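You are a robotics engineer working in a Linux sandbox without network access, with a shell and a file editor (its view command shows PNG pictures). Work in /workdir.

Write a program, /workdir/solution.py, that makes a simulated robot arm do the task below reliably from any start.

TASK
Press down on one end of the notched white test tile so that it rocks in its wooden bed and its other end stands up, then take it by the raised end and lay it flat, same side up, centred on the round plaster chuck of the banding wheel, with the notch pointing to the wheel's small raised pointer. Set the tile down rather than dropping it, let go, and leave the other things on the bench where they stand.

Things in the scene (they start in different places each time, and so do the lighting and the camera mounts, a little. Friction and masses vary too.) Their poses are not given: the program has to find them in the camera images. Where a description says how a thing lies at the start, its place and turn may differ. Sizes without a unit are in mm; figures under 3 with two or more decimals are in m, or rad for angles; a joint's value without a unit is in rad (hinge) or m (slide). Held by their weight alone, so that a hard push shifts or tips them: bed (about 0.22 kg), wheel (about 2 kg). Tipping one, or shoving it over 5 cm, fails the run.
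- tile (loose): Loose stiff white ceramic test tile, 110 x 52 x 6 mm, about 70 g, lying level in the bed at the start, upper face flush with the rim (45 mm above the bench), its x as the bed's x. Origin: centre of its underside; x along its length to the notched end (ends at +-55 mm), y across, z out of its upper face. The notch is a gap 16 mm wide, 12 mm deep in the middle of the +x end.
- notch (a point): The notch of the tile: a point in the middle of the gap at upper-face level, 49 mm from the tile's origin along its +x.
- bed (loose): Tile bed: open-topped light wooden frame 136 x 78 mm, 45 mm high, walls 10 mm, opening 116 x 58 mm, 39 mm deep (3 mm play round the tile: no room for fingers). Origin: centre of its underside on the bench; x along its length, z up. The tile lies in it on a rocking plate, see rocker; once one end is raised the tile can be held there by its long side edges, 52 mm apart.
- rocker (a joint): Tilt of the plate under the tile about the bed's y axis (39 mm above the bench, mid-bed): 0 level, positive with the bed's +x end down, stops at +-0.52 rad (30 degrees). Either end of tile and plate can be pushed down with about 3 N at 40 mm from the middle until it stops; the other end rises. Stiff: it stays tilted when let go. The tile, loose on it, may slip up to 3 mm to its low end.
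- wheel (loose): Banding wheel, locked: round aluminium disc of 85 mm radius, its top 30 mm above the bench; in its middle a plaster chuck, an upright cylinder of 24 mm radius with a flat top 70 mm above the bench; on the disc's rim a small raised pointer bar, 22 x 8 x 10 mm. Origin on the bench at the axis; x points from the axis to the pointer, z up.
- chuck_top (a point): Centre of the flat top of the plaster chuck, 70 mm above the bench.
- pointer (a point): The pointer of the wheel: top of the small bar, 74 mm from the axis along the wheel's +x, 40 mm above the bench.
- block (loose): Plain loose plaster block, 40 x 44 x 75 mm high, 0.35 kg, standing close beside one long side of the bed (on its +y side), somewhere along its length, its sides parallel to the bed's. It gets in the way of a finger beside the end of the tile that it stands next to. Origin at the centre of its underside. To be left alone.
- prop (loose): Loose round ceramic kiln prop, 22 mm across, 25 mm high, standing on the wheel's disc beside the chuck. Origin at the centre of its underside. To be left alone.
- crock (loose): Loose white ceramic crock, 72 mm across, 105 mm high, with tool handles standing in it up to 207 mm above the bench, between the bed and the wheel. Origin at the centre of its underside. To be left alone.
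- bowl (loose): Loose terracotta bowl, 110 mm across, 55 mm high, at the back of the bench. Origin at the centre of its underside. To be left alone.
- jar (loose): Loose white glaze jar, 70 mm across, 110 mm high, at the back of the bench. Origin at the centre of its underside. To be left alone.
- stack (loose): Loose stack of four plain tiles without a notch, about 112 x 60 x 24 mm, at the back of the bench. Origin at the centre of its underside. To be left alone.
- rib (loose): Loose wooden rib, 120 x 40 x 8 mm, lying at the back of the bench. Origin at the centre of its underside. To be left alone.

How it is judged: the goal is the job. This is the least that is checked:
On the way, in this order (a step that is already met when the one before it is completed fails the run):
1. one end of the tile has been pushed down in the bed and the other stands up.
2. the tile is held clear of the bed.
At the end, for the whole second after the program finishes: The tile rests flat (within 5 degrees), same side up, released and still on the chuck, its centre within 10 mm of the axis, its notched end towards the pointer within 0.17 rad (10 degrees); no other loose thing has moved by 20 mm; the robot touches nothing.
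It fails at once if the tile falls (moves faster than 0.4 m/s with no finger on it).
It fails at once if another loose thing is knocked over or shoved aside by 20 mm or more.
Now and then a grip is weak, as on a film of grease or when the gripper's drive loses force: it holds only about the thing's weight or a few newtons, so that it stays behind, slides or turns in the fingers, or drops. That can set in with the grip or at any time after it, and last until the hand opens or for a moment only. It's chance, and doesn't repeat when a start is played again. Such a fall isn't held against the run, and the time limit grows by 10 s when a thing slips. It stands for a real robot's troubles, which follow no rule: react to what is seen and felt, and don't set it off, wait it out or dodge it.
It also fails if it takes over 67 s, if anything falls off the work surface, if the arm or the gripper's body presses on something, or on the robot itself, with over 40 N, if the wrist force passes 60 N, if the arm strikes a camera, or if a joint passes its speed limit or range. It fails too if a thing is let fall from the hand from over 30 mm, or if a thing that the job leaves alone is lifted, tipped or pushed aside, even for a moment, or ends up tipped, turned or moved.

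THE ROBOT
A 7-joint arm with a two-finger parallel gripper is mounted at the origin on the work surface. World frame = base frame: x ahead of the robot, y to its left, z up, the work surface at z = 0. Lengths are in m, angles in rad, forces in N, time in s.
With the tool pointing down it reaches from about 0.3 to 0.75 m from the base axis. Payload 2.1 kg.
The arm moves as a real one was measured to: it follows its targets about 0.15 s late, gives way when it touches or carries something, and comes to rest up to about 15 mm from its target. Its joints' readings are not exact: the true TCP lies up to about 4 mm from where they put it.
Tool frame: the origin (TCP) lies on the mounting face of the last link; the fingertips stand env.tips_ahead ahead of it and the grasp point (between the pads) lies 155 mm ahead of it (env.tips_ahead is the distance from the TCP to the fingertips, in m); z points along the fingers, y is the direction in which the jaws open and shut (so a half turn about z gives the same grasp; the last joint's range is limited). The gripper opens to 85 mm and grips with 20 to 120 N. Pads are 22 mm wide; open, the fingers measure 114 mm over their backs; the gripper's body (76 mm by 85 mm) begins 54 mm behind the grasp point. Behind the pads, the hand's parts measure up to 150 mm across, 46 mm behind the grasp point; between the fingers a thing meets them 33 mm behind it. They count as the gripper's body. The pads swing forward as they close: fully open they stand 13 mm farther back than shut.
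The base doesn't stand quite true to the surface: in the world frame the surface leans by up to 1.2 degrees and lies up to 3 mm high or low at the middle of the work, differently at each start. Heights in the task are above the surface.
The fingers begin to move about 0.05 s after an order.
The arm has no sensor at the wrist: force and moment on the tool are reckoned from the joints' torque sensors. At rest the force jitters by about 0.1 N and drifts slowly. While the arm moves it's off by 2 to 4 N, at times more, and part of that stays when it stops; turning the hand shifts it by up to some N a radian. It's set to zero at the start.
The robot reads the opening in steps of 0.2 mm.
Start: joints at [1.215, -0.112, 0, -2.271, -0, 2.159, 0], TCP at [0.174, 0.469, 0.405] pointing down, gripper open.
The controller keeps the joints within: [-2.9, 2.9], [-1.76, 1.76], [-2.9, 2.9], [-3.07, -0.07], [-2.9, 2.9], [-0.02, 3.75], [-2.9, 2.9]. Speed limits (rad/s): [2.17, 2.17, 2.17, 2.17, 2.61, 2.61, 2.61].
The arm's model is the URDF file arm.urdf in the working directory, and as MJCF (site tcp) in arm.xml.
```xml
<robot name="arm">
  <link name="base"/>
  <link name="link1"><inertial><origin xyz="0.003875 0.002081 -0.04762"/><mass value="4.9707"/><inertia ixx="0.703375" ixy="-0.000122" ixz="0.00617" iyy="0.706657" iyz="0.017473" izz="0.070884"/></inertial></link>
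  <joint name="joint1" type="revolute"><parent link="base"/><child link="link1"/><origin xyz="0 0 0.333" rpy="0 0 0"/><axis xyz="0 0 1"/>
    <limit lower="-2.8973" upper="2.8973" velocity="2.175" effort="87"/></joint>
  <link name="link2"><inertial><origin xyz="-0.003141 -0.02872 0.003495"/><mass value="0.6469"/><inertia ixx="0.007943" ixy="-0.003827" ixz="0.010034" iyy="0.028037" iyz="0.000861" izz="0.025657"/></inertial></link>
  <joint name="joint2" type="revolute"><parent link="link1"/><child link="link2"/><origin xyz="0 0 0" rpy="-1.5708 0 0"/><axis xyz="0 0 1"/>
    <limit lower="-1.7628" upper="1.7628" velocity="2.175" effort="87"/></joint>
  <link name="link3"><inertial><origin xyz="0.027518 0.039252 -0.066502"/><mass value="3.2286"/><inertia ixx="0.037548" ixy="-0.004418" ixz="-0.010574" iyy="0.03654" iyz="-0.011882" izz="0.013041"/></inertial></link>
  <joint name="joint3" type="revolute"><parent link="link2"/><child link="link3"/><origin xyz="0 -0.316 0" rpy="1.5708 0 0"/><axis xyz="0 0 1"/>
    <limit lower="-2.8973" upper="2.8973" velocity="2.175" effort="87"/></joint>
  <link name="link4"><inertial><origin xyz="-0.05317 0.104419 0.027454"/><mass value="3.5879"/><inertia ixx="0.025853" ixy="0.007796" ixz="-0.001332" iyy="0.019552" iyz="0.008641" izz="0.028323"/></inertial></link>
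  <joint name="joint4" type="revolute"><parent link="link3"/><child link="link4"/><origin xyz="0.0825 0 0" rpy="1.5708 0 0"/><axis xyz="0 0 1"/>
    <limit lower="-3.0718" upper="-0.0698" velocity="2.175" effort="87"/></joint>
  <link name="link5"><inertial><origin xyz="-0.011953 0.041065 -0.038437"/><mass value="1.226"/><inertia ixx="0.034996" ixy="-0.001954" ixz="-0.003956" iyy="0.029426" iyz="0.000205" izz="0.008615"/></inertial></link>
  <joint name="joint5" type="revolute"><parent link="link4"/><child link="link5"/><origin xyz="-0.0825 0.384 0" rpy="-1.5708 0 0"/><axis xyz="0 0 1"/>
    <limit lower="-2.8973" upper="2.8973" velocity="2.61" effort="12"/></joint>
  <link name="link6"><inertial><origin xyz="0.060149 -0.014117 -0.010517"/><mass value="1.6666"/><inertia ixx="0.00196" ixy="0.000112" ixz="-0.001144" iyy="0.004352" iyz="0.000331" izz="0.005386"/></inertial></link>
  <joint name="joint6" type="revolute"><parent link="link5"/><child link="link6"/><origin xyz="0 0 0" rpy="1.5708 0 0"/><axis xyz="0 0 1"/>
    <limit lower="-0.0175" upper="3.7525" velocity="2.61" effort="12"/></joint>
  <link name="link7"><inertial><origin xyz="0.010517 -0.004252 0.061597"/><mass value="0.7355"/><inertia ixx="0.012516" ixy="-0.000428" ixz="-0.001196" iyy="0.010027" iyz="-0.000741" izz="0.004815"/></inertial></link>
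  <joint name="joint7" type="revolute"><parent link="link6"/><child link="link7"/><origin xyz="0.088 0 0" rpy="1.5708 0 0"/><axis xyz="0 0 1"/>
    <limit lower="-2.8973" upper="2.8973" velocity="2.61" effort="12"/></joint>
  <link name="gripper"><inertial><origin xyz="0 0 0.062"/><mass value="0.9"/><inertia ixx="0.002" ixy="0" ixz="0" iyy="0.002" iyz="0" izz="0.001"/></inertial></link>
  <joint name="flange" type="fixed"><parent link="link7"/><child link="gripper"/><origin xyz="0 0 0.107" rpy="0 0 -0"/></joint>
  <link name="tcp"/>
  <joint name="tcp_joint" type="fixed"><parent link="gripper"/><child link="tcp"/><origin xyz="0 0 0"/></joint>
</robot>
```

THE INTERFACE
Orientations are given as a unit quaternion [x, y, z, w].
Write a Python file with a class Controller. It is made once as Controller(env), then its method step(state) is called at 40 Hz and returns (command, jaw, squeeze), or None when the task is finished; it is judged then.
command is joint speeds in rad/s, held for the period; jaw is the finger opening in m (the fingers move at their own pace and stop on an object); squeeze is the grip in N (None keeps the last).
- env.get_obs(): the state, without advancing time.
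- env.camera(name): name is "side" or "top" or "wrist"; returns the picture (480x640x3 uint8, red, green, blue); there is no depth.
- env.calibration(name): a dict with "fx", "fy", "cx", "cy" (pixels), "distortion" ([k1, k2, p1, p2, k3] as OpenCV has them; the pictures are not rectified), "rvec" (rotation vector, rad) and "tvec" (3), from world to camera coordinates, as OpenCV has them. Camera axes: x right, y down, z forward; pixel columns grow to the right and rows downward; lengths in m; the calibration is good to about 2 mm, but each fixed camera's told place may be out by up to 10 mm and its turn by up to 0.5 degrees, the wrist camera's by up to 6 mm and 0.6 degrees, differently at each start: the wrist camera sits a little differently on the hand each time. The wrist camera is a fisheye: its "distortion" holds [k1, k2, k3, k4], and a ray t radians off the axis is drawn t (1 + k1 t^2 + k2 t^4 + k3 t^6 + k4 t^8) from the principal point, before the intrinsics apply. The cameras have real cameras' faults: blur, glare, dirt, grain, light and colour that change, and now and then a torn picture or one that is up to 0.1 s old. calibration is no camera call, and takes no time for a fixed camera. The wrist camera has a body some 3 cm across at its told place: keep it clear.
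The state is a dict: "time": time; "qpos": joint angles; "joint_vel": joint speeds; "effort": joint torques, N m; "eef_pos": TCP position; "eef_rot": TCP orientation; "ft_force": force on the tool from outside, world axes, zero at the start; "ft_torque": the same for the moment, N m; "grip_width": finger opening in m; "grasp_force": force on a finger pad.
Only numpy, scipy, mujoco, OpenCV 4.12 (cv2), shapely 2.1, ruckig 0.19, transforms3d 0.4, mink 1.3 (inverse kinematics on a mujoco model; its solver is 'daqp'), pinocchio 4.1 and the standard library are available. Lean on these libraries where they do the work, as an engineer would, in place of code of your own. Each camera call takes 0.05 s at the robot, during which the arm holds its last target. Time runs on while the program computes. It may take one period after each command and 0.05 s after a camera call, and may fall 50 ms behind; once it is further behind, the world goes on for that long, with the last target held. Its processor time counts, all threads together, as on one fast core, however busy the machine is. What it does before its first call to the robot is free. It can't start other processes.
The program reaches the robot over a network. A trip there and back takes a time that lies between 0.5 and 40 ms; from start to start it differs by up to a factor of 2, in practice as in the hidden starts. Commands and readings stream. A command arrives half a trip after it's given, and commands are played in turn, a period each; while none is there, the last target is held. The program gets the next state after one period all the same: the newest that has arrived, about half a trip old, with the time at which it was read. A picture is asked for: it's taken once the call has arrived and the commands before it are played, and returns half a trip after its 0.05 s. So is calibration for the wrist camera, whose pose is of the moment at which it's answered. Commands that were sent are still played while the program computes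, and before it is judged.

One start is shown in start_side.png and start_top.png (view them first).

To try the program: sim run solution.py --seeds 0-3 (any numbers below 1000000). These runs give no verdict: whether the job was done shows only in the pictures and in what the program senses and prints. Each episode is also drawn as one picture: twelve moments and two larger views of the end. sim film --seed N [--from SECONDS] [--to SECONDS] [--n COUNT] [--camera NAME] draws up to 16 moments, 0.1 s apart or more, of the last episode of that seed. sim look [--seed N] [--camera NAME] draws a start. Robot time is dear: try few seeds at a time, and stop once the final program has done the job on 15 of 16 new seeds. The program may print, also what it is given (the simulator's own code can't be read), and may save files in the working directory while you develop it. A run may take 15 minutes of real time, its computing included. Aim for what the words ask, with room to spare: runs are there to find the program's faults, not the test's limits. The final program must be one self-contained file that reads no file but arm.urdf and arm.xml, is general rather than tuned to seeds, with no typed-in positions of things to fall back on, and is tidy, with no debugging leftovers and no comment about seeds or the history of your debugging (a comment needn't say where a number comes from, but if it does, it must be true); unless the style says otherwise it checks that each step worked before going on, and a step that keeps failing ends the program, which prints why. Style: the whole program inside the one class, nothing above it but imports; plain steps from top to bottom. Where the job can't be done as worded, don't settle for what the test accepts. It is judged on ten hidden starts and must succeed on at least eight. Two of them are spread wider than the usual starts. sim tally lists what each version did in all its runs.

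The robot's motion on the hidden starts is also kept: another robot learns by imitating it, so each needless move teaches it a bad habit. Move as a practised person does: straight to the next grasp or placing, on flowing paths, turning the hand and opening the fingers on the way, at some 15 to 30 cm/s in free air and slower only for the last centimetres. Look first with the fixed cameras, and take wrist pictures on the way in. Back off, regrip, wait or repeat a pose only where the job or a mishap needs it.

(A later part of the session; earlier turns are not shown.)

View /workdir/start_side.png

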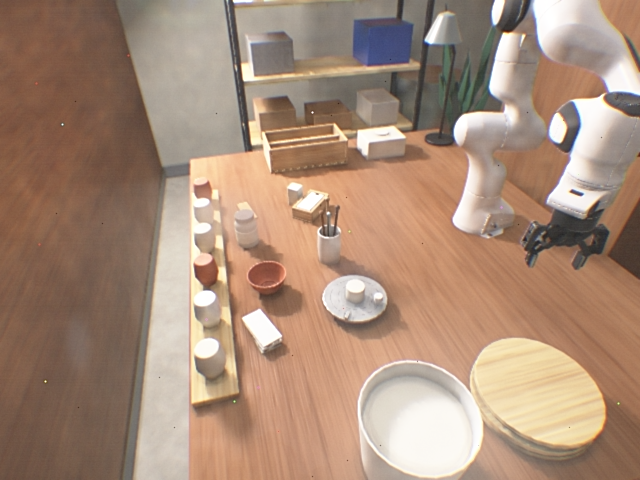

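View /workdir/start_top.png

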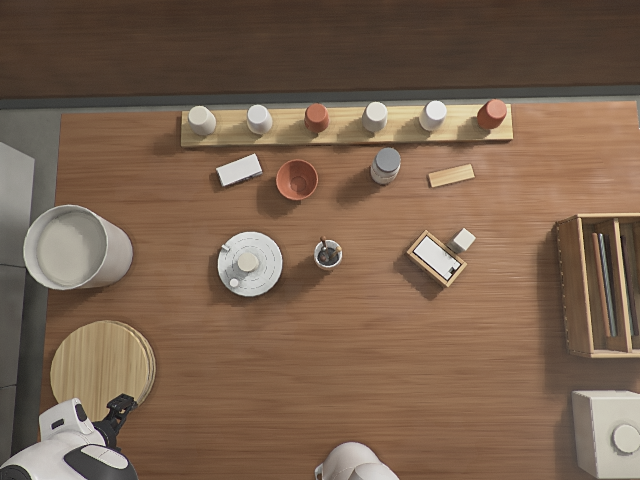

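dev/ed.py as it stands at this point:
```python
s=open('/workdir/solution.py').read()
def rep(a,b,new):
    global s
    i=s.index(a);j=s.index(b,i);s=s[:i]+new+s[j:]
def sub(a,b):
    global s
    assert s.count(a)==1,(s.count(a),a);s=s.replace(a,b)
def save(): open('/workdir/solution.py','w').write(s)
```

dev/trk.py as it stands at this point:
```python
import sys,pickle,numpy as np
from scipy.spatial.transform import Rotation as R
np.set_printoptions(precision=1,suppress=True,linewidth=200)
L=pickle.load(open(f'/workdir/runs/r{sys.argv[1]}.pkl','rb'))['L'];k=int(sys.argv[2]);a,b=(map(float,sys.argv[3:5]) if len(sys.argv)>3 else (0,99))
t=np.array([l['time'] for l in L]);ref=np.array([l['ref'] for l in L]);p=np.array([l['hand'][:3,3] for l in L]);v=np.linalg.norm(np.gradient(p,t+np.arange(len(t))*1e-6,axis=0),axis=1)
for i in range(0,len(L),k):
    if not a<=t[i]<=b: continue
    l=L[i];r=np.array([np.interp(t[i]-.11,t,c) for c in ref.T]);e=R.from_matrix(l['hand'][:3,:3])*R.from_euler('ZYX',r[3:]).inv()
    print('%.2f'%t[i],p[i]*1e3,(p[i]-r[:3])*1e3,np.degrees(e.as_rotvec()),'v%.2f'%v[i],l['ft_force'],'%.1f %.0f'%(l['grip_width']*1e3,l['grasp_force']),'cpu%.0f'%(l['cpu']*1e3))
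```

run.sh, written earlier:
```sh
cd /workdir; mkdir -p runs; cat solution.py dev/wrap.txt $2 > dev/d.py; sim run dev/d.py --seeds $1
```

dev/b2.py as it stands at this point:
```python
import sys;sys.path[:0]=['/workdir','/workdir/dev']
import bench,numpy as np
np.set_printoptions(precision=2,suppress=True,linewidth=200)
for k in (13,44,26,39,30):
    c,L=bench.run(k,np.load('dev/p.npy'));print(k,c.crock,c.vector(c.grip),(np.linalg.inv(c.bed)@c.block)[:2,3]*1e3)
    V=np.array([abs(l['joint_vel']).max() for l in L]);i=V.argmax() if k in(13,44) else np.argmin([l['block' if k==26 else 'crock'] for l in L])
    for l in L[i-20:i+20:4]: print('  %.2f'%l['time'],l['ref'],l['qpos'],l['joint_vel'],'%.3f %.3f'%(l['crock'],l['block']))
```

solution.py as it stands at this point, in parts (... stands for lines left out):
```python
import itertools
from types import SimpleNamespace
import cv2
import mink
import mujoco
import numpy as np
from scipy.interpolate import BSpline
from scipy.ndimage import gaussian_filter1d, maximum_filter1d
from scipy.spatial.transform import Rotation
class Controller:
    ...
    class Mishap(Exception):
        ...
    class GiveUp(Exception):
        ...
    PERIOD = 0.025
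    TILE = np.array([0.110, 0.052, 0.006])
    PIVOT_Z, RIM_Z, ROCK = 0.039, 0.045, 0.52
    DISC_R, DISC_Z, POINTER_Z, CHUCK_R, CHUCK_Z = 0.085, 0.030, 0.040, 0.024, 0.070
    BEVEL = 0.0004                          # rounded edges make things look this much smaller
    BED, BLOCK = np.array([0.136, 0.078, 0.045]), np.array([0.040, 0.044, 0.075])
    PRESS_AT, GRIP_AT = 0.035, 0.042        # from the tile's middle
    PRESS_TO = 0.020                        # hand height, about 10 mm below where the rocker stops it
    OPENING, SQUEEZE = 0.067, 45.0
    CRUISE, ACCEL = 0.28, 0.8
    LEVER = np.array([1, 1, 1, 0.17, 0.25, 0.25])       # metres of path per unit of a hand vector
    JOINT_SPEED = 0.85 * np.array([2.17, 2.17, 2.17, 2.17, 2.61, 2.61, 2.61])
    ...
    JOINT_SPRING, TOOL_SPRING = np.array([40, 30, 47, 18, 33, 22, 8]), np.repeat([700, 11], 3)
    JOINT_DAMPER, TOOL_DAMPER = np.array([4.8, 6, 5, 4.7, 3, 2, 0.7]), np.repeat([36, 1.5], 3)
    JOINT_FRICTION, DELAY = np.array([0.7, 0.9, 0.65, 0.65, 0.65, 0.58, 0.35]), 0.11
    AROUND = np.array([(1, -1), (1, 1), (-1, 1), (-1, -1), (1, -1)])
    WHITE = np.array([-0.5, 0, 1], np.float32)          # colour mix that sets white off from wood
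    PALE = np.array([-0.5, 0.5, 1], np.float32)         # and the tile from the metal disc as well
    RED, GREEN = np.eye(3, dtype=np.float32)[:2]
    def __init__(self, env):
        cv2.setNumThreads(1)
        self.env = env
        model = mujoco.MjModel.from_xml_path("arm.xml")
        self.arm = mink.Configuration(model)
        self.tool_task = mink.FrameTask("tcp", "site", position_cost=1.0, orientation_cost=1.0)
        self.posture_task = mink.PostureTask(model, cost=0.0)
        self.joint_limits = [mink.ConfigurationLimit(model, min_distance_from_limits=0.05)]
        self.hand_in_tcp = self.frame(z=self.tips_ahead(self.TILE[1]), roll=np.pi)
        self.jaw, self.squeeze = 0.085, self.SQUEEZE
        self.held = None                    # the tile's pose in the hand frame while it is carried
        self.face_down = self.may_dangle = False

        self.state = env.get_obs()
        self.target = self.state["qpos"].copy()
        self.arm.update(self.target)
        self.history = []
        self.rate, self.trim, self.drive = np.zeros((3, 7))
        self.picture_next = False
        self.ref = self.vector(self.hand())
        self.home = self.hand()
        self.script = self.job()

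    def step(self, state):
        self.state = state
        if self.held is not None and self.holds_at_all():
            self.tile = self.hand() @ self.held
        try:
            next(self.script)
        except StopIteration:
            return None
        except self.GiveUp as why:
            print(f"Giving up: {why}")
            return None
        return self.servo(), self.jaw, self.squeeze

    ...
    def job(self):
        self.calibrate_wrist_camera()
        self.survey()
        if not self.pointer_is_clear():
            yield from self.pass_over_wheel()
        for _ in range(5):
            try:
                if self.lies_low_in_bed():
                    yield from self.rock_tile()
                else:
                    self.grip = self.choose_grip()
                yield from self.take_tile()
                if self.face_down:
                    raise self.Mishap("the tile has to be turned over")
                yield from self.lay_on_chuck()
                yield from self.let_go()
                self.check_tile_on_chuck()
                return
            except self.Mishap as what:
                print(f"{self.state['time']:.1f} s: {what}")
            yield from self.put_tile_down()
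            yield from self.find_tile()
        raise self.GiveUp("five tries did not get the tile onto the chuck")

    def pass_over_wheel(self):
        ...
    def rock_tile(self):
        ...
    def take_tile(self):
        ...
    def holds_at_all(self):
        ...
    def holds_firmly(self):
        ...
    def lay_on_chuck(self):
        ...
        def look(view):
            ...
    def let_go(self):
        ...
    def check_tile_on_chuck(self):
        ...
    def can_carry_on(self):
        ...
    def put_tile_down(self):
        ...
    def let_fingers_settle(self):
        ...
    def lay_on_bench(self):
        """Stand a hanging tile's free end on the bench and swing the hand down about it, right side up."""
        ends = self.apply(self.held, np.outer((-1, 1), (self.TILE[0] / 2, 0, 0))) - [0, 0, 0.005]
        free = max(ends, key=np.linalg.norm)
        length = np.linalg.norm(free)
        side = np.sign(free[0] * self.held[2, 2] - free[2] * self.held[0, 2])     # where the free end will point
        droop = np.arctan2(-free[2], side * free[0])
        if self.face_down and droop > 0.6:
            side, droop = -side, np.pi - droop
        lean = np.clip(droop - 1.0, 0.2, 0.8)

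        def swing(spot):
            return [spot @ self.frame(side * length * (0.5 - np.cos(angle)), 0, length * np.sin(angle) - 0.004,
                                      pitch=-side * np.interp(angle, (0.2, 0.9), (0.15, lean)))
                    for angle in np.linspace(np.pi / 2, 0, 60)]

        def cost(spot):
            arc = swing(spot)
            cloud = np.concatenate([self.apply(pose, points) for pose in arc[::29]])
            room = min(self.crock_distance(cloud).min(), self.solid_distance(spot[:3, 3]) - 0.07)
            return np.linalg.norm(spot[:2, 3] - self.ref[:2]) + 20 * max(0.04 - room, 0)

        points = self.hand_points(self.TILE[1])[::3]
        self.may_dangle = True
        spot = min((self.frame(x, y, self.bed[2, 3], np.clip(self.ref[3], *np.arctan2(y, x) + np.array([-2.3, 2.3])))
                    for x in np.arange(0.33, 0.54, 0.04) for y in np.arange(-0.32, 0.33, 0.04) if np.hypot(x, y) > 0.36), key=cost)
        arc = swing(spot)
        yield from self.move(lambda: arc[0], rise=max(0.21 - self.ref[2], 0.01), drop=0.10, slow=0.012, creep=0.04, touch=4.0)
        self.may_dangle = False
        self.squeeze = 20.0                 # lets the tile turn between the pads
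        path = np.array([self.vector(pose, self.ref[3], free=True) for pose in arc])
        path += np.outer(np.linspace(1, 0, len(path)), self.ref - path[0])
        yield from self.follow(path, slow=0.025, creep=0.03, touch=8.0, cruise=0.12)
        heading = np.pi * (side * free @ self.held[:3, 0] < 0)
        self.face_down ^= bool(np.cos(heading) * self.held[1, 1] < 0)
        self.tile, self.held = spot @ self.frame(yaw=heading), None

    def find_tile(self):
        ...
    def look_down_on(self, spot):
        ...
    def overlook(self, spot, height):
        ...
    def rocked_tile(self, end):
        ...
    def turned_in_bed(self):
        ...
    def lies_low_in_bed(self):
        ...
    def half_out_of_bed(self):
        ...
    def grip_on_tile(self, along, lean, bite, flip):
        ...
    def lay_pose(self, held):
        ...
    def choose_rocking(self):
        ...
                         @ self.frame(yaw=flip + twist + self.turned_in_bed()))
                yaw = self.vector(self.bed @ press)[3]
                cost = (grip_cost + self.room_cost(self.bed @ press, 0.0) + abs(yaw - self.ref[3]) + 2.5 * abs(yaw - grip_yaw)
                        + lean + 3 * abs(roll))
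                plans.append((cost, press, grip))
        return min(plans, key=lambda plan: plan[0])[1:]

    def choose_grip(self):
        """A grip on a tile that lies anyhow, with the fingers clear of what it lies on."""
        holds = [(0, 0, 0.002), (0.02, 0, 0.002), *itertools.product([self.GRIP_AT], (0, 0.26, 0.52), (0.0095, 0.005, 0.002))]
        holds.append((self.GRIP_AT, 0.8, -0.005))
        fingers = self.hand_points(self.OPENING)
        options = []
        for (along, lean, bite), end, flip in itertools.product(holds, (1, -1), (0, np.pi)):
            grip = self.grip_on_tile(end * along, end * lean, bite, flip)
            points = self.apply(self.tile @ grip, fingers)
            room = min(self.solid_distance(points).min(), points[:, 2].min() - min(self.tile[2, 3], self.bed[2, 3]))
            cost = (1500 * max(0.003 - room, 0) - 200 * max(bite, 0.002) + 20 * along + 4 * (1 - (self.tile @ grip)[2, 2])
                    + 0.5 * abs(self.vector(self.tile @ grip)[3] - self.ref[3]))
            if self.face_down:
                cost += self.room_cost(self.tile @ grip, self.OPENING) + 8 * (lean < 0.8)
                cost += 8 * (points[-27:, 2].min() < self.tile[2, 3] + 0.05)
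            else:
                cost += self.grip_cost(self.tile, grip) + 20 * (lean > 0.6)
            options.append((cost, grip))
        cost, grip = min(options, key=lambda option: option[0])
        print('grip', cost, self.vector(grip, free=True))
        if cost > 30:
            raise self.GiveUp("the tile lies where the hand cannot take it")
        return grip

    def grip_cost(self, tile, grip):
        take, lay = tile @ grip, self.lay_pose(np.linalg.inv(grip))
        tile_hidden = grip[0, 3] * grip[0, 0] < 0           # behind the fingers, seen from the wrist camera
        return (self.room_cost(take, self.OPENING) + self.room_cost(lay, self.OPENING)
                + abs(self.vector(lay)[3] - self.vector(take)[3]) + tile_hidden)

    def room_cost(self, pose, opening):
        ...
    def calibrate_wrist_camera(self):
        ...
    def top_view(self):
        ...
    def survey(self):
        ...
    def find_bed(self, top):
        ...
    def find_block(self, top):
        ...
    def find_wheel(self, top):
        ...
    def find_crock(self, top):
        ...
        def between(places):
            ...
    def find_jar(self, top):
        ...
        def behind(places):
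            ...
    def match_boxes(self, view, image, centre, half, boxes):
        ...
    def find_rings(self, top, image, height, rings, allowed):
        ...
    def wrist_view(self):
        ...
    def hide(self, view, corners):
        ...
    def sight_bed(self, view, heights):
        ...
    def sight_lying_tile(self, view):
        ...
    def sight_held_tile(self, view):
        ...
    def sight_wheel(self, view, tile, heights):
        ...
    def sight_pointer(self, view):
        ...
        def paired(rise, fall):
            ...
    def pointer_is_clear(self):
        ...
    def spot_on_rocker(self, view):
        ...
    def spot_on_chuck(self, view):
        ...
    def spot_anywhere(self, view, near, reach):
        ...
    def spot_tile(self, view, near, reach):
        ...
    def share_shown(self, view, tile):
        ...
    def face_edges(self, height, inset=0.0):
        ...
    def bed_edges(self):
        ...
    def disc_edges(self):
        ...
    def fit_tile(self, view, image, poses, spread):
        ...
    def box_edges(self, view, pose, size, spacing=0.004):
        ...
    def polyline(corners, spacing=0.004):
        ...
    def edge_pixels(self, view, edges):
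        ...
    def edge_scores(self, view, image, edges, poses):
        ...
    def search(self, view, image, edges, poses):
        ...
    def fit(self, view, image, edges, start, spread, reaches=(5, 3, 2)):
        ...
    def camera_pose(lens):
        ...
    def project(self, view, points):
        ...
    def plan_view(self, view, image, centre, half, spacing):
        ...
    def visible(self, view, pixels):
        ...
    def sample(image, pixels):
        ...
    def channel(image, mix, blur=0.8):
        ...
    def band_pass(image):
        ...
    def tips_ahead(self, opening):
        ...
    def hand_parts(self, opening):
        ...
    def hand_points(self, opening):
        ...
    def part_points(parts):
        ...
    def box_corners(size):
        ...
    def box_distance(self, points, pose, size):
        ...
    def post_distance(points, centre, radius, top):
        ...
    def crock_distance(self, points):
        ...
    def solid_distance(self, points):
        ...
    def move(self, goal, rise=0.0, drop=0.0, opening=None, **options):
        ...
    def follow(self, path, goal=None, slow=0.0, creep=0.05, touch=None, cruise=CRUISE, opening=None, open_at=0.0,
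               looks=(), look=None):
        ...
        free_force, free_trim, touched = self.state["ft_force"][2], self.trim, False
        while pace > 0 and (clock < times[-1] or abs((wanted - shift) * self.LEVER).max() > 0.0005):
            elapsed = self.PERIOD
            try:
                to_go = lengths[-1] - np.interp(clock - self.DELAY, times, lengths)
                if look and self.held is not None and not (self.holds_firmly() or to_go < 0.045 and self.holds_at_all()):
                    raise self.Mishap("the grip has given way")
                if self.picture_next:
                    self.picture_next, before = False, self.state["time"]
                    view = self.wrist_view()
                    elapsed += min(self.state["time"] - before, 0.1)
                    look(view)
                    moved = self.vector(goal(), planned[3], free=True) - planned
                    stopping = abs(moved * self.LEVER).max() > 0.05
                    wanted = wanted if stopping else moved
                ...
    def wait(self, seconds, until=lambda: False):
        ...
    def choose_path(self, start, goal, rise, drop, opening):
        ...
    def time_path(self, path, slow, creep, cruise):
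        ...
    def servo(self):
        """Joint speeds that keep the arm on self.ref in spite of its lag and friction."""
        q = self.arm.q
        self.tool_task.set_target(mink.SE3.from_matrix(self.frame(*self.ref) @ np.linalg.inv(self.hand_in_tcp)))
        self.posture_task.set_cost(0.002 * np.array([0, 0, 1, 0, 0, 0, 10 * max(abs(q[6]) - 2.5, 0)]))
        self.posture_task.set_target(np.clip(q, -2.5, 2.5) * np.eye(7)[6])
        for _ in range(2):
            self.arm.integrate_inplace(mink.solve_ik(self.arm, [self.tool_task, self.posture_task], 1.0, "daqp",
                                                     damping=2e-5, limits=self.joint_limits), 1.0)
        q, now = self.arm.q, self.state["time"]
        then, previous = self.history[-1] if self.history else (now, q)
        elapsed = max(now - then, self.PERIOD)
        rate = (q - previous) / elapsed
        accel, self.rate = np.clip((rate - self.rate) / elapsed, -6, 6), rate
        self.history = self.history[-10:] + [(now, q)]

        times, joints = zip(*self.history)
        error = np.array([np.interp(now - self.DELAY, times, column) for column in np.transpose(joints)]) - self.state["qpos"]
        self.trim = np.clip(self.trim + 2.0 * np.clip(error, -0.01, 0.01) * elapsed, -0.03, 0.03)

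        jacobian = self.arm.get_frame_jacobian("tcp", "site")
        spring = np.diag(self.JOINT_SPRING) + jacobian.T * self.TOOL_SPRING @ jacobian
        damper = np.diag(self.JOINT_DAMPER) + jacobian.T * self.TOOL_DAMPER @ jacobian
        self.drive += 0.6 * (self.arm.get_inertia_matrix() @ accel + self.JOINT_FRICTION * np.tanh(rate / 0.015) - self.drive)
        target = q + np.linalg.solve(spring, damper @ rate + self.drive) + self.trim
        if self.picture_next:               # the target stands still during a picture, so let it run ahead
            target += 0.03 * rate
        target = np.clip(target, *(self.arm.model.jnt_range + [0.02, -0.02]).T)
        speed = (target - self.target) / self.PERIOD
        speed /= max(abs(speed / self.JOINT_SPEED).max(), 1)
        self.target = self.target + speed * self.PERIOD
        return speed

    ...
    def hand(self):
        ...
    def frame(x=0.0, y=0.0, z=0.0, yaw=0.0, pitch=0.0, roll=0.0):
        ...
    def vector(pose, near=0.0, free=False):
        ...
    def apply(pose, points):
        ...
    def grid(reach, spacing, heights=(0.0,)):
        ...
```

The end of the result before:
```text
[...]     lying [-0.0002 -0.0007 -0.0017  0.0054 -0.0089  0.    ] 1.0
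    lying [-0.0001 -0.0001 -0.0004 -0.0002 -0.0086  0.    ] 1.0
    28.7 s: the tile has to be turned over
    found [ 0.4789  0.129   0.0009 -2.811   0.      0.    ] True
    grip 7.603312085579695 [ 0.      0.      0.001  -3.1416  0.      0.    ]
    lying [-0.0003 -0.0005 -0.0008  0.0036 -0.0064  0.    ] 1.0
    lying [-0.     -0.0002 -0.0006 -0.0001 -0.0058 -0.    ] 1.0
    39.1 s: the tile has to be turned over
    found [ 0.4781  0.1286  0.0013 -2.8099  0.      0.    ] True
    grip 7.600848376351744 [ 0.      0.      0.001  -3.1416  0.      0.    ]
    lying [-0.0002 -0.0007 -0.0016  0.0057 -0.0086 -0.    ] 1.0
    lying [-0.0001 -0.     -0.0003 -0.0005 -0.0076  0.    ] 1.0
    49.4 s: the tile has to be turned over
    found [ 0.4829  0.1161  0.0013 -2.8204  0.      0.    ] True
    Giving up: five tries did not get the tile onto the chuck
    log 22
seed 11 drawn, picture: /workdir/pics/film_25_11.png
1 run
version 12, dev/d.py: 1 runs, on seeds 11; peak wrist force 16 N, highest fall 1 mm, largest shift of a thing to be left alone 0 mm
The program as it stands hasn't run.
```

```bash
cd /workdir && python - <<'E'
import sys;sys.path.insert(0,'dev')
from ed import *
rep("    def choose_grip(self):","        cost, grip = min(options",'''    def choose_grip(self):
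        """A grip on a tile that lies anyhow, with the fingers clear of what it lies on."""
        if self.face_down:                  # a strongly leaning hand can swing the tile past the upright
            holds = [(self.GRIP_AT, 0.8, bite) for bite in (0.005, -0.002, -0.008)]
        else:
            holds = [(0, 0, 0.002), (0.02, 0, 0.002),
                     *itertools.product([self.GRIP_AT], (0, 0.26, 0.52), (0.0095, 0.005, 0.002))]
        fingers = self.hand_points(self.OPENING)
        options = []
        for (along, lean, bite), end, flip in itertools.product(holds, (1, -1), (0, np.pi)):
            grip = self.grip_on_tile(end * along, end * lean, bite, flip)
            hand = self.tile @ grip
            points = self.apply(hand, fingers)
            room = min(self.solid_distance(points).min(), points[:, 2].min() - min(self.tile[2, 3], self.bed[2, 3]))
            cost = (1500 * max(0.003 - room, 0) - 200 * max(bite, 0.002) + 20 * along + 4 * (1 - hand[2, 2])
                    + 0.5 * abs(self.vector(hand)[3] - self.ref[3]))
            if self.face_down:
                cost += self.room_cost(hand, self.OPENING) + 8 * (points[-27:, 2].min() < self.tile[2, 3] + 0.05)
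            else:
                cost += self.grip_cost(self.tile, grip)
            options.append((cost, grip))
''')
sub("""        for _ in range(5):
            try:""","""        for _ in range(5):
            try:""")
save()
E
python - <<'E'
import sys;sys.path[:0]=['/workdir','/workdir/dev']
import pickle,numpy as np,off,io,contextlib
from solution import Controller
c=Controller(off.Env(11))
with contextlib.redirect_stdout(io.StringIO()): c.survey()
c.face_down=True
for yaw in np.arange(0,6.2,.8):
  for xy in((.45,.12),(.36,0),(.62,.05)):
    c.tile=c.frame(*xy,0,yaw)
    try:c.choose_grip()
    except Exception as e: print(e)
E
sed -i 's/s.flips<2/s.flips<1/' dev/inj2.txt; sh dev/run.sh 11 dev/inj2.txt | grep -v '^    bed\|ptr\|wheel\|held'; sim tally | tail -2
```

```text
grip 11.477682129404947 [-0.048  0.     0.009 -3.142  0.8    0.   ]
grip 16.649204561851974 [-0.048  0.     0.009  0.    -0.8    0.   ]
grip 12.955571037108898 [-0.048  0.     0.009 -3.142  0.8    0.   ]
grip 7.722883047823958 [-0.048  0.     0.009 -3.142  0.8    0.   ]
grip 1.8606752993989848 [0.048 0.    0.009 0.    0.8   0.   ]
grip 21.176411683164922 [0.048 0.    0.009 0.    0.8   0.   ]
grip 3.0314716261938814 [-0.048  0.     0.009 -3.142  0.8    0.   ]
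grip 1.845671025823692 [0.048 0.    0.009 0.    0.8   0.   ]
grip 58.38415892692939 [-0.048  0.     0.009 -3.142  0.8    0.   ]
the tile lies where the hand cannot take it
grip 3.875236892301874 [0.048 0.    0.009 0.    0.8   0.   ]
grip 2.631471626193881 [-0.048  0.     0.009 -3.142  0.8    0.   ]
grip 39.1864976089943 [0.043 0.    0.004 0.    0.8   0.   ]
the tile lies where the hand cannot take it
grip 12.404270491160917 [0.048 0.    0.009 0.    0.8   0.   ]
grip 16.46560593895832 [0.048 0.    0.009 0.    0.8   0.   ]
grip 14.03574341621542 [0.048 0.    0.009 0.    0.8   0.   ]
grip 7.4225621826363035 [0.048 0.    0.009 0.    0.8   0.   ]
grip 1.8314716261938813 [-0.048  0.     0.009 -3.142  0.8    0.   ]
grip 31.59533754303466 [-0.048  0.     0.009 -3.142  0.8    0.   ]
the tile lies where the hand cannot take it
grip 1.8748746990287954 [-0.048  0.     0.009 -3.142  0.8    0.   ]
grip 1.8748746990287959 [-0.048  0.     0.009 -3.142  0.8    0.   ]
grip 61.88183640123249 [0.048 0.    0.009 0.    0.8   0.   ]
the tile lies where the hand cannot take it
grip 4.2937900872507235 [-0.048  0.     0.009 -3.142  0.8    0.   ]
grip 2.6022679529887776 [0.048 0.    0.009 0.    0.8   0.   ]
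grip 24.235863185303742 [-0.048  0.     0.009 -3.142  0.8    0.   ]
seed 11: stopped at 25.25 s: the force at the wrist passed 60 N (25.25 s, 0.53 s of it while the program computed)
  peaks (forces smoothed over 0.04 s; joint_speed as a share of its limit): {'wrist_N': 85.43, 'joint_speed': 0.89}
  printed:
    lying [ 0.0017  0.0018  0.0006 -0.0042 -0.0016 -0.    ] 0.9821428571428571
    lying [-0.0001  0.0001  0.0005  0.0004 -0.0019 -0.    ] 1.0
    8.2 s: the grip has given way
    found [ 0.4467  0.1172  0.0011 -2.8241  0.      0.    ] False
    grip 14.240957372507426 [-0.0384  0.     -0.0005 -3.1416  0.8     0.    ]
    lying [-0.0014  0.0025 -0.0004 -0.0028  0.0075 -0.    ] 1.0
    lying [-0.0002 -0.0003 -0.0004  0.0003  0.0096 -0.    ] 1.0
    18.5 s: the tile has to be turned over
seed 11 drawn, picture: /workdir/pics/film_26_11.png
1 run
version 13, dev/d.py: 1 runs, on seeds 11; peak wrist force 85 N, highest fall 0 mm, largest shift of a thing to be left alone 0 mm
The program as it stands hasn't run.
```

```bash
cd /workdir && sim film --seed 11 --from 17.5 --to 25.3 --n 16 --camera side; ls runs | wc -l
```

View /workdir/pics/film_26_11.png

```text
picture: /workdir/pics/part_0_11.png
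23
```

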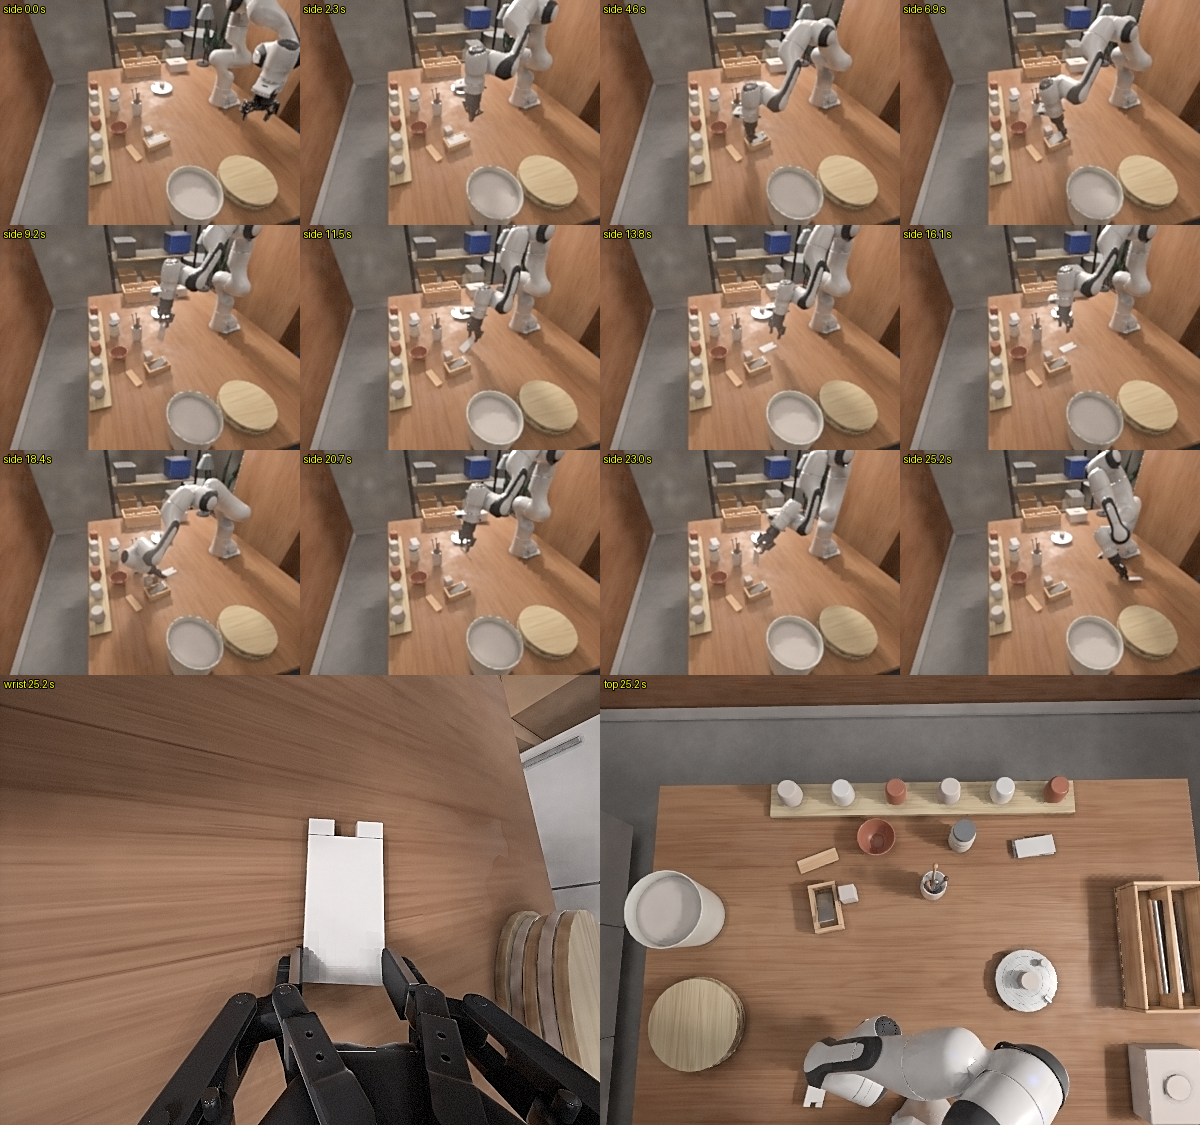

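```bash
cd /workdir && python - <<'E'
import sys;sys.path.insert(0,'dev')
from ed import *
rep("        def swing(spot):","        yield from self.move(lambda: arc[0]",'''        swing = np.array([self.frame(side * length * (0.5 - np.cos(angle)), 0, length * np.sin(angle) - 0.004,
                                     pitch=-side * np.interp(angle, (0.2, 0.9), (0.15, lean)))
                          for angle in np.linspace(np.pi / 2, 0, 60)])
        spot = self.choose_bench_spot(swing[[0, 25, -1]])
        arc = spot @ swing
        self.may_dangle = True
''')
sub("        lean = np.clip(droop - 1.0, 0.2, 0.8)\n\n","        lean = np.clip(droop - 1.0, 0.2, 0.8)\n")
sub("    def grip_cost(self",'''    def choose_bench_spot(self, poses):
        """A free place on the bench, close by, where the hand can go through some poses given relative to it."""
        options = []
        for x, y in itertools.product(np.arange(0.33, 0.54, 0.05), np.arange(-0.35, 0.36, 0.05)):
            bearing = np.arctan2(y, x)
            room = self.solid_distance(np.array([x, y, 0])) - 0.07
            for yaw in (np.clip(self.ref[3], bearing - 2.3, bearing + 2.3), bearing - np.pi / 2, bearing + np.pi / 2):
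                cost = (np.hypot(x - self.ref[0], y - self.ref[1]) + 0.1 * abs(yaw - self.ref[3])
                        + 20 * max(0.04 - room, 0) + 20 * max(0.38 - np.hypot(x, y), 0))
                options.append((cost, self.frame(x, y, self.bed[2, 3], yaw)))
        best, best_cost = None, np.inf
        for cost, spot in sorted(options, key=lambda option: option[0]):
            if cost < best_cost:
                cost += sum(self.room_cost(spot @ pose, self.OPENING) for pose in poses)
                cost += 20 * max(0.09 - self.crock_distance(spot[:3, 3]), 0)
            if cost < best_cost:
                best, best_cost = spot, cost
        return best

    def grip_cost(self''')
sub("        except self.GiveUp as why:","        except (self.GiveUp, self.Mishap) as why:")
sub("""                if self.picture_next:
                    self.picture_next, before""","""                if self.astray > 0.045:
                    raise self.Mishap("the arm is not following its path")
                if self.picture_next:
                    self.picture_next, before""")
sub("""        then, previous = self.history[-1] if self.history else (now, q)
""","""        then, previous, _ = self.history[-1] if self.history else (now, q, None)
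""")
rep("        self.history = self.history[-10:]","        self.trim = np.clip",'''        self.history = self.history[-10:] + [(now, q, self.ref[:3])]

        times, joints, places = zip(*self.history)
        due_joints, due_place = ([np.interp(now - self.DELAY, times, column) for column in np.transpose(values)]
                                 for values in (joints, places))
        self.astray = np.linalg.norm(due_place - self.hand()[:3, 3])
        error = due_joints - self.state["qpos"]
''')
sub("        self.picture_next = False\n        self.ref","        self.picture_next, self.astray = False, 0.0\n        self.ref")
save()
E
cat > dev/flip.py <<'E'
import sys;sys.path[:0]=['/workdir','/workdir/dev']
import numpy as np,bench,io,contextlib
class C(bench.C):
    def job(s):
        s.survey();s.face_down=FD;s.env.nclose=1
        spot=s.choose_bench_spot([s.frame(z=.02)]);s.tile=s.frame(*spot[:3,3],YAW)
        yield from s.move(lambda:s.overlook(s.tile[:2,3],.26),rise=.005,drop=.005)
        s.grip=s.choose_grip();yield from s.take_tile();s.half_out_of_bed=lambda:False
        yield from s.put_tile_down();s.ok=True
for k in range(16):
    FD=k%4>0;YAW=k*.83;e=bench.Env(k,np.load('dev/p.npy'));e.f=lambda:0;c=C(e);c.ok=False;A=[];Q=[];D=[];buf=io.StringIO()
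    with contextlib.redirect_stdout(buf):
        while (r:=c.step(e.get_obs())) is not None:
            e.cmd(*r[:2]);A.append(c.astray);Q.append(c.state['qpos']);p=c.apply(c.hand(),c.hand_points(e.w));D.append((c.crock_distance(p).min(),c.solid_distance(p).min()))
    Q=np.array(Q);print(k,FD,c.ok,c.face_down,'T%.1f astray %.0f q6 %.2f q5 %.2f'%(e.t,max(A)*1e3,Q[:,5].max(),abs(Q[:,4]).max()),np.min(D,0).round(3),buf.getvalue().split('\n')[1:])
E
python dev/flip.py
```

```text
Traceback (most recent call last):
  File "/workdir/dev/flip.py", line 13, in <module>
    while (r:=c.step(e.get_obs())) is not None:
              ~~~~~~^^^^^^^^^^^^^
  File "/workdir/solution.py", line 76, in step
    next(self.script)
    ~~~~^^^^^^^^^^^^^
  File "/workdir/dev/flip.py", line 8, in job
    s.grip=s.choose_grip();yield from s.take_tile();s.half_out_of_bed=lambda:False
                           ^^^^^^^^^^^^^^^^^^^^^^^^
  File "/workdir/solution.py", line 137, in take_tile
    touched = yield from self.move(lambda: feel @ self.tile @ self.grip, rise=0.075 * near, drop=0.055,
              ^^^^^^^^^^^^^^^^^^^^^^^^^^^^^^^^^^^^^^^^^^^^^^^^^^^^^^^^^^^^^^^^^^^^^^^^^^^^^^^^^^^^^^^^^
  File "/workdir/solution.py", line 943, in move
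    touched = yield from self.follow(path, goal=goal, opening=opening, open_at=self.ref[2] + 0.6 * rise - 0.001, **options)
              ^^^^^^^^^^^^^^^^^^^^^^^^^^^^^^^^^^^^^^^^^^^^^^^^^^^^^^^^^^^^^^^^^^^^^^^^^^^^^^^^^^^^^^^^^^^^^^^^^^^^^^^^^^^^^
  File "/workdir/solution.py", line 972, in follow
    view = self.wrist_view()
  File "/workdir/solution.py", line 548, in wrist_view
    view = SimpleNamespace(image=image, lens=self.lens, hand=hand, pose=self.eye @ np.linalg.inv(hand),
                                             ^^^^^^^^^
AttributeError: 'C' object has no attribute 'lens'
```

```bash
cd /workdir && sed -i 's/s.survey();s.face_down/s.calibrate_wrist_camera();s.survey();s.face_down/' dev/flip.py && python dev/flip.py
```

```text
0 False True False T10.4 astray 5 q6 2.79 q5 0.23 [0.249 0.035] ['grip 1.6386725292868527 [0.    0.    0.001 0.    0.    0.   ]', '']
1 True True False T13.4 astray 6 q6 2.66 q5 0.92 [0.175 0.034] ['grip 1.8456757052628412 [0.048 0.    0.009 0.    0.8   0.   ]', '']
2 True True False T13.1 astray 5 q6 2.71 q5 0.93 [0.107 0.043] ['grip 1.8756706199598359 [0.048 0.    0.009 0.    0.8   0.   ]', '']
3 True True False T13.2 astray 5 q6 2.68 q5 0.95 [0.169 0.021] ['grip 2.290670619959836 [0.048 0.    0.009 0.    0.8   0.   ]', '']
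4 False True False T10.3 astray 5 q6 2.79 q5 0.18 [0.283 0.024] ['grip 1.0045423667527347 [ 0.     0.     0.001 -3.142  0.     0.   ]', '']
5 True True False T13.6 astray 6 q6 2.83 q5 0.94 [0.043 0.002] ['grip 1.7564720320577378 [-0.048  0.     0.009 -3.142  0.8    0.   ]', '']
6 True True False T13.1 astray 5 q6 2.71 q5 0.93 [0.134 0.095] ['grip 1.9648742931649386 [-0.048  0.     0.009 -3.142  0.8    0.   ]', '']
7 True True False T13.3 astray 5 q6 2.64 q5 1.13 [0.21  0.021] ['grip 2.379874293164939 [-0.048  0.     0.009 -3.142  0.8    0.   ]', '']
8 False True False T10.2 astray 5 q6 2.79 q5 0.13 [0.369 0.057] ['grip 1.2236679300189879 [0.    0.    0.001 0.    0.    0.   ]', '']
9 True True False T13.2 astray 5 q6 2.66 q5 0.92 [0.147 0.035] ['grip 1.6672683588526342 [0.048 0.    0.009 0.    0.8   0.   ]', '']
10 True True False T13.1 astray 5 q6 2.71 q5 0.93 [0.11  0.098] ['grip 2.054077966370042 [0.048 0.    0.009 0.    0.8   0.   ]', '']
11 True True False T13.3 astray 5 q6 2.66 q5 0.92 [0.243 0.013] ['grip 2.408064685647531 [-0.048  0.     0.009 -3.142  0.8    0.   ]', '']
12 False True False T10.2 astray 5 q6 2.79 q5 0.07 [0.3   0.031] ['grip 0.12025447712324866 [ 0.     0.     0.001 -3.142  0.     0.   ]', '']
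13 True True False T13.2 astray 5 q6 2.71 q5 0.93 [0.121 0.01 ] ['grip 1.7282816395751457 [-0.048  0.     0.009 -3.142  0.8    0.   ]', '']
14 True True False T13.1 astray 5 q6 2.71 q5 0.93 [0.169 0.091] ['grip 2.1432816395751457 [-0.048  0.     0.009 -3.142  0.8    0.   ]', '']
15 True True False T13.3 astray 5 q6 2.66 q5 0.92 [0.274 0.091] ['grip 2.318861012442428 [0.048 0.    0.009 0.    0.8   0.   ]', '']
```

```bash
cd /workdir && echo "0.05193,1.2,9,0" > dev/mode; sh dev/run.sh 56 dev/inj2.txt | grep -v '^    bed\|ptr\|wheel\|held'; sim tally | tail -2
```

```text
seed 56: ran (39.08 s, 1.27 s of it while the program computed)
  peaks (forces smoothed over 0.04 s; joint_speed as a share of its limit): {'wrist_N': 25.26, 'joint_speed': 0.64}
  printed:
    lying [ 0.0029 -0.0009 -0.0004  0.0002 -0.0001  0.    ] 1.0
    lying [-0.0015  0.0002 -0.0001 -0.0013 -0.0012 -0.    ] 1.0
    8.1 s: the grip has given way
    found [0.3834 0.0534 0.0083 0.954  0.     0.    ] False
    grip 6.0508433831972015 [-0.0384  0.     -0.0005 -3.1416  0.8     0.    ]
    lying [ 0.002   0.0035 -0.0015  0.0038  0.0102  0.    ] 1.0
    lying [ 0.0004 -0.     -0.0018  0.0084  0.0077  0.    ] 1.0
    20.0 s: the tile has to be turned over
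    found [ 0.3796 -0.0384  0.0069 -1.9752  0.      0.    ] False
    grip 0.21121461264771468 [ 0.042   0.     -0.0065  0.      0.      0.    ]
    lying [-0.0005  0.0002 -0.0015 -0.0026 -0.0045  0.    ] 1.0
    lying [-0.0009 -0.0001  0.0007  0.0039 -0.0091 -0.    ] 1.0
    final [ 0.001  -0.0027  0.0026 -0.0007  0.      0.    ] 0.900990099009901
    final [ 0.001  -0.0027  0.0026 -0.001   0.      0.    ] 0.900990099009901
    log 23
seed 56 drawn, picture: /workdir/pics/film_27_56.png
1 run
version 14, dev/d.py: 1 runs, on seeds 56; peak wrist force 25 N, highest fall 10 mm, largest shift of a thing to be left alone 0 mm
The program as it stands hasn't run.
```

```bash
cd /workdir && sim film --seed 56 --from 22.5 --to 29 --n 12 --camera wrist; python dev/trk.py 23 5 23 29 | cut -c1-130
```

View /workdir/pics/film_27_56.png

```text
picture: /workdir/pics/part_1_56.png
23.12 [382.  -49.  152.3] [ 2.  -1.1  4.5] [-0.5 -0.3 -0.1] v0.13 [-5.4  5.  -0.5] 49.2 47 cpu2
23.24 [381.7 -48.1 134. ] [ 1.7 -0.2  2.3] [-0.3 -0.2 -0. ] v0.14 [-5.6  5.2 -1.3] 49.2 47 cpu0
23.37 [380.5 -47.3 119.4] [ 0.5  0.5 -0.2] [-0.3 -0.1 -0. ] v0.09 [-5.5  5.  -1.8] 49.2 47 cpu1
23.49 [379.9 -47.5 110.1] [-0.1  0.4 -0.7] [-0.3 -0.  -0. ] v0.06 [-4.9  5.  -2. ] 49.2 47 cpu0
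23.62 [379.6 -47.8 104. ] [-0.4  0.  -0.3] [-0.2 -0.  -0. ] v0.04 [-4.6  4.9 -2.6] 49.2 47 cpu1
23.74 [379.5 -47.8  99.4] [-0.5  0.   0.4] [-0.1 -0.1  0. ] v0.03 [-5.5  4.5 -2.7] 49.2 47 cpu0
23.87 [381.  -48.4  98.4] [ 1.  -0.6  4.3] [-0.3 -0.3  0.1] v0.01 [-6.3  5.5  4.7] 49.2 47 cpu0
23.99 [381.5 -48.4  98.5] [ 1.7 -1.3  0.3] [-0.2 -0.3  0.1] v0.01 [-5.5  4.8  0.9] 49.2 47 cpu0
24.12 [381.4 -43.   98.2] [ 1.5 -2.7  0.8] [ 0.  -0.3  0.1] v0.08 [-4.7  3.1 -0.6] 49.2 47 cpu1
24.24 [381.2 -30.1  97.1] [ 1.3 -2.1  2.2] [-0.1 -0.2  0.1] v0.12 [-4.9  3.4  1.3] 49.2 47 cpu0
24.37 [381.2 -15.7  94.1] [ 1.3 -1.6  4.1] [-0.4 -0.3  0.1] v0.12 [-5.5  3.9  2.7] 49.2 47 cpu0
24.49 [381.5  -2.5  89. ] [ 1.6 -1.6  5.8] [-0.7 -0.3  0.1] v0.12 [-5.9  4.9  5.4] 49.2 47 cpu1
24.62 [381.7   9.6  82.3] [1.8 0.2 6.4] [-0.9 -0.4  0.2] v0.09 [-4.3  5.8  3.3] 49.2 45 cpu0
24.74 [381.1  15.8  76.5] [1.2 1.4 4.8] [-1.3 -0.4  0.1] v0.06 [-4.5  5.9  2.8] 49.2 41 cpu0
24.87 [379.9  18.7  69.7] [-0.   0.2  2.1] [-0.8 -0.2 -0.1] v0.06 [-5.4  3.9  2. ] 49.2 34 cpu0
24.99 [378.3  21.1  61.9] [-1.6 -1.4 -1.3] [-0.4  0.1 -0.3] v0.07 [-5.4  3.5 -1.5] 49.2 22 cpu0
25.12 [377.1  25.4  53.8] [-2.9 -0.8 -4.9] [ 0.1  0.4 -0.3] v0.07 [-5.   2.7 -2.2] 33.1 0 cpu0
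25.24 [377.6  29.4  48. ] [-2.3 -0.2 -5.9] [ 0.2  0.4 -0.3] v0.05 [-4.7  2.6 -1.7] 12.9 2 cpu0
25.37 [379.   32.9  44.5] [-1.   0.  -4.4] [ 0.2  0.3 -0.2] v0.04 [-5.2  3.3 -1.1] 0.0 0 cpu1
25.49 [379.5  35.5  41.2] [-0.4 -0.3 -2.6] [ 0.1  0.2 -0.2] v0.04 [-4.7  3.2 -1.2] 0.0 0 cpu0
25.62 [379.5  37.8  36.9] [-0.5 -0.5 -1.5] [-0.   0.1 -0.1] v0.04 [-5.4  3.  -0.9] 0.0 0 cpu0
25.74 [379.5  39.9  32.2] [-0.4 -0.7 -0.8] [-0.   0.1 -0.1] v0.04 [-4.6  3.8 -0.5] 0.0 0 cpu0
25.87 [379.6  41.8  28. ] [-0.3 -0.7  0.2] [-0. -0. -0.] v0.03 [-4.1  2.8 -1. ] 0.0 0 cpu2
25.99 [379.5  43.4  24.5] [-0.4 -0.4  0.7] [ 0. -0.  0.] v0.03 [-4.3  2.7 -1.5] 0.0 0 cpu1
26.12 [379.5  44.5  21.7] [-0.4 -0.1  0.9] [ 0.  -0.   0.1] v0.02 [-4.1  2.4 -1. ] 0.0 0 cpu0
26.24 [379.6  45.   19.3] [-0.4 -0.1  0.8] [-0.   0.   0.1] v0.02 [-3.9  3.4 -0.4] 0.0 0 cpu0
26.37 [379.7  45.2  17.3] [-0.2 -0.4  0.6] [-0.   0.   0.1] v0.02 [-4.4  3.5  0. ] 0.0 0 cpu0
26.49 [379.9  45.5  15. ] [-0.1 -0.5  0.6] [0.  0.  0.1] v0.02 [-3.8  4.3  0.4] 0.0 0 cpu0
26.62 [379.5  46.5  11.7] [-0.5 -0.   0.4] [0.1 0.1 0.1] v0.04 [-4.2  4.5  0.5] 0.0 0 cpu1
26.74 [379.   47.4   7.7] [-1.   0.3  0.1] [0.2 0.2 0.2] v0.03 [-3.8  3.5  0.5] 0.0 0 cpu2
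26.87 [379.3  47.5   6.4] [-0.7  0.   2.5] [0.  0.1 0.2] v0.00 [-12.5   4.2  15.7] 0.0 8 cpu0
26.99 [381.2  47.8   7.1] [2.  0.2 0.8] [-0.1 -0.3  0. ] v0.00 [-4.6  3.2  0.1] 17.0 0 cpu0
27.12 [381.1  47.8   7.1] [1.9 0.2 0.8] [-0.1 -0.3 -0. ] v0.00 [-5.   3.3  0.3] 35.8 0 cpu0
27.24 [380.9  47.8   7. ] [1.7 0.2 0.7] [-0.1 -0.3 -0.1] v0.00 [-4.5  3.4  0.2] 54.3 0 cpu0
27.37 [380.4  47.7   6.8] [1.3 0.2 0.5] [-0.1 -0.3 -0.1] v0.00 [-4.7  3.   0. ] 66.9 0 cpu0
27.49 [379.8  47.7   6.7] [ 0.6  0.2 -1.2] [ 0.1 -0.1 -0.2] v0.01 [-4.2  3.2 -0.7] 67.1 0 cpu1
27.62 [378.7  48.   12.8] [-0.5  0.5 -5.4] [ 0.4  0.2 -0. ] v0.11 [-3.9  2.3 -2.4] 67.1 0 cpu0
27.74 [378.8  48.1  34.2] [-0.4  0.6 -5.9] [0.5 0.3 0.1] v0.22 [-4.8  2.9 -2.8] 67.1 0 cpu0
27.87 [379.   48.3  62.4] [-0.2  0.8 -0.3] [0.3 0.2 0.2] v0.19 [-3.8  4.2  0.3] 67.1 0 cpu1
27.99 [378.3  48.4  77. ] [-0.9  0.9  2.8] [0.2 0.1 0.3] v0.05 [-4.4  4.  -0.5] 67.1 0 cpu0
28.12 [377.5  48.2  77.7] [-1.7  0.7  1.4] [0.2 0.2 0.3] v0.02 [-4.3  3.6 -2.2] 67.1 0 cpu0
28.24 [376.8  48.   77.1] [-2.4  0.4  0.8] [0.2 0.3 0.2] v0.00 [-4.   3.3 -2.1] 67.1 0 cpu0
28.37 [376.8  48.   77.1] [-2.4  0.4 -0. ] [0.2 0.3 0.2] v0.00 [-3.9  3.4 -2.3] 82.7 0 cpu1
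28.49 [377.8  48.1  81.3] [-1.4  0.5 -3.9] [0.2 0.1 0.2] v0.08 [-4.5  2.4 -2.5] 85.0 0 cpu0
28.62 [378.3  48.1  99.2] [-0.9  0.5 -5.3] [0.1 0.  0.1] v0.20 [-4.2  2.3 -1.9] 85.0 0 cpu2
28.74 [379.5  47.8 124.7] [ 0.3  0.9 -0.1] [ 0.  -0.2  0.1] v0.17 [-4.7  3.9  1.4] 85.0 0 cpu1
28.87 [379.4  43.5 140.2] [0.2 2.1 1.2] [-0.  -0.3  0.1] v0.11 [-4.1  3.1  0.2] 85.0 0 cpu0
28.99 [380.   29.8 150.4] [0.6 2.8 0.5] [-0.1 -0.2 -0.1] v0.17 [-4.2  4.1  0.4] 85.0 0 cpu0
```

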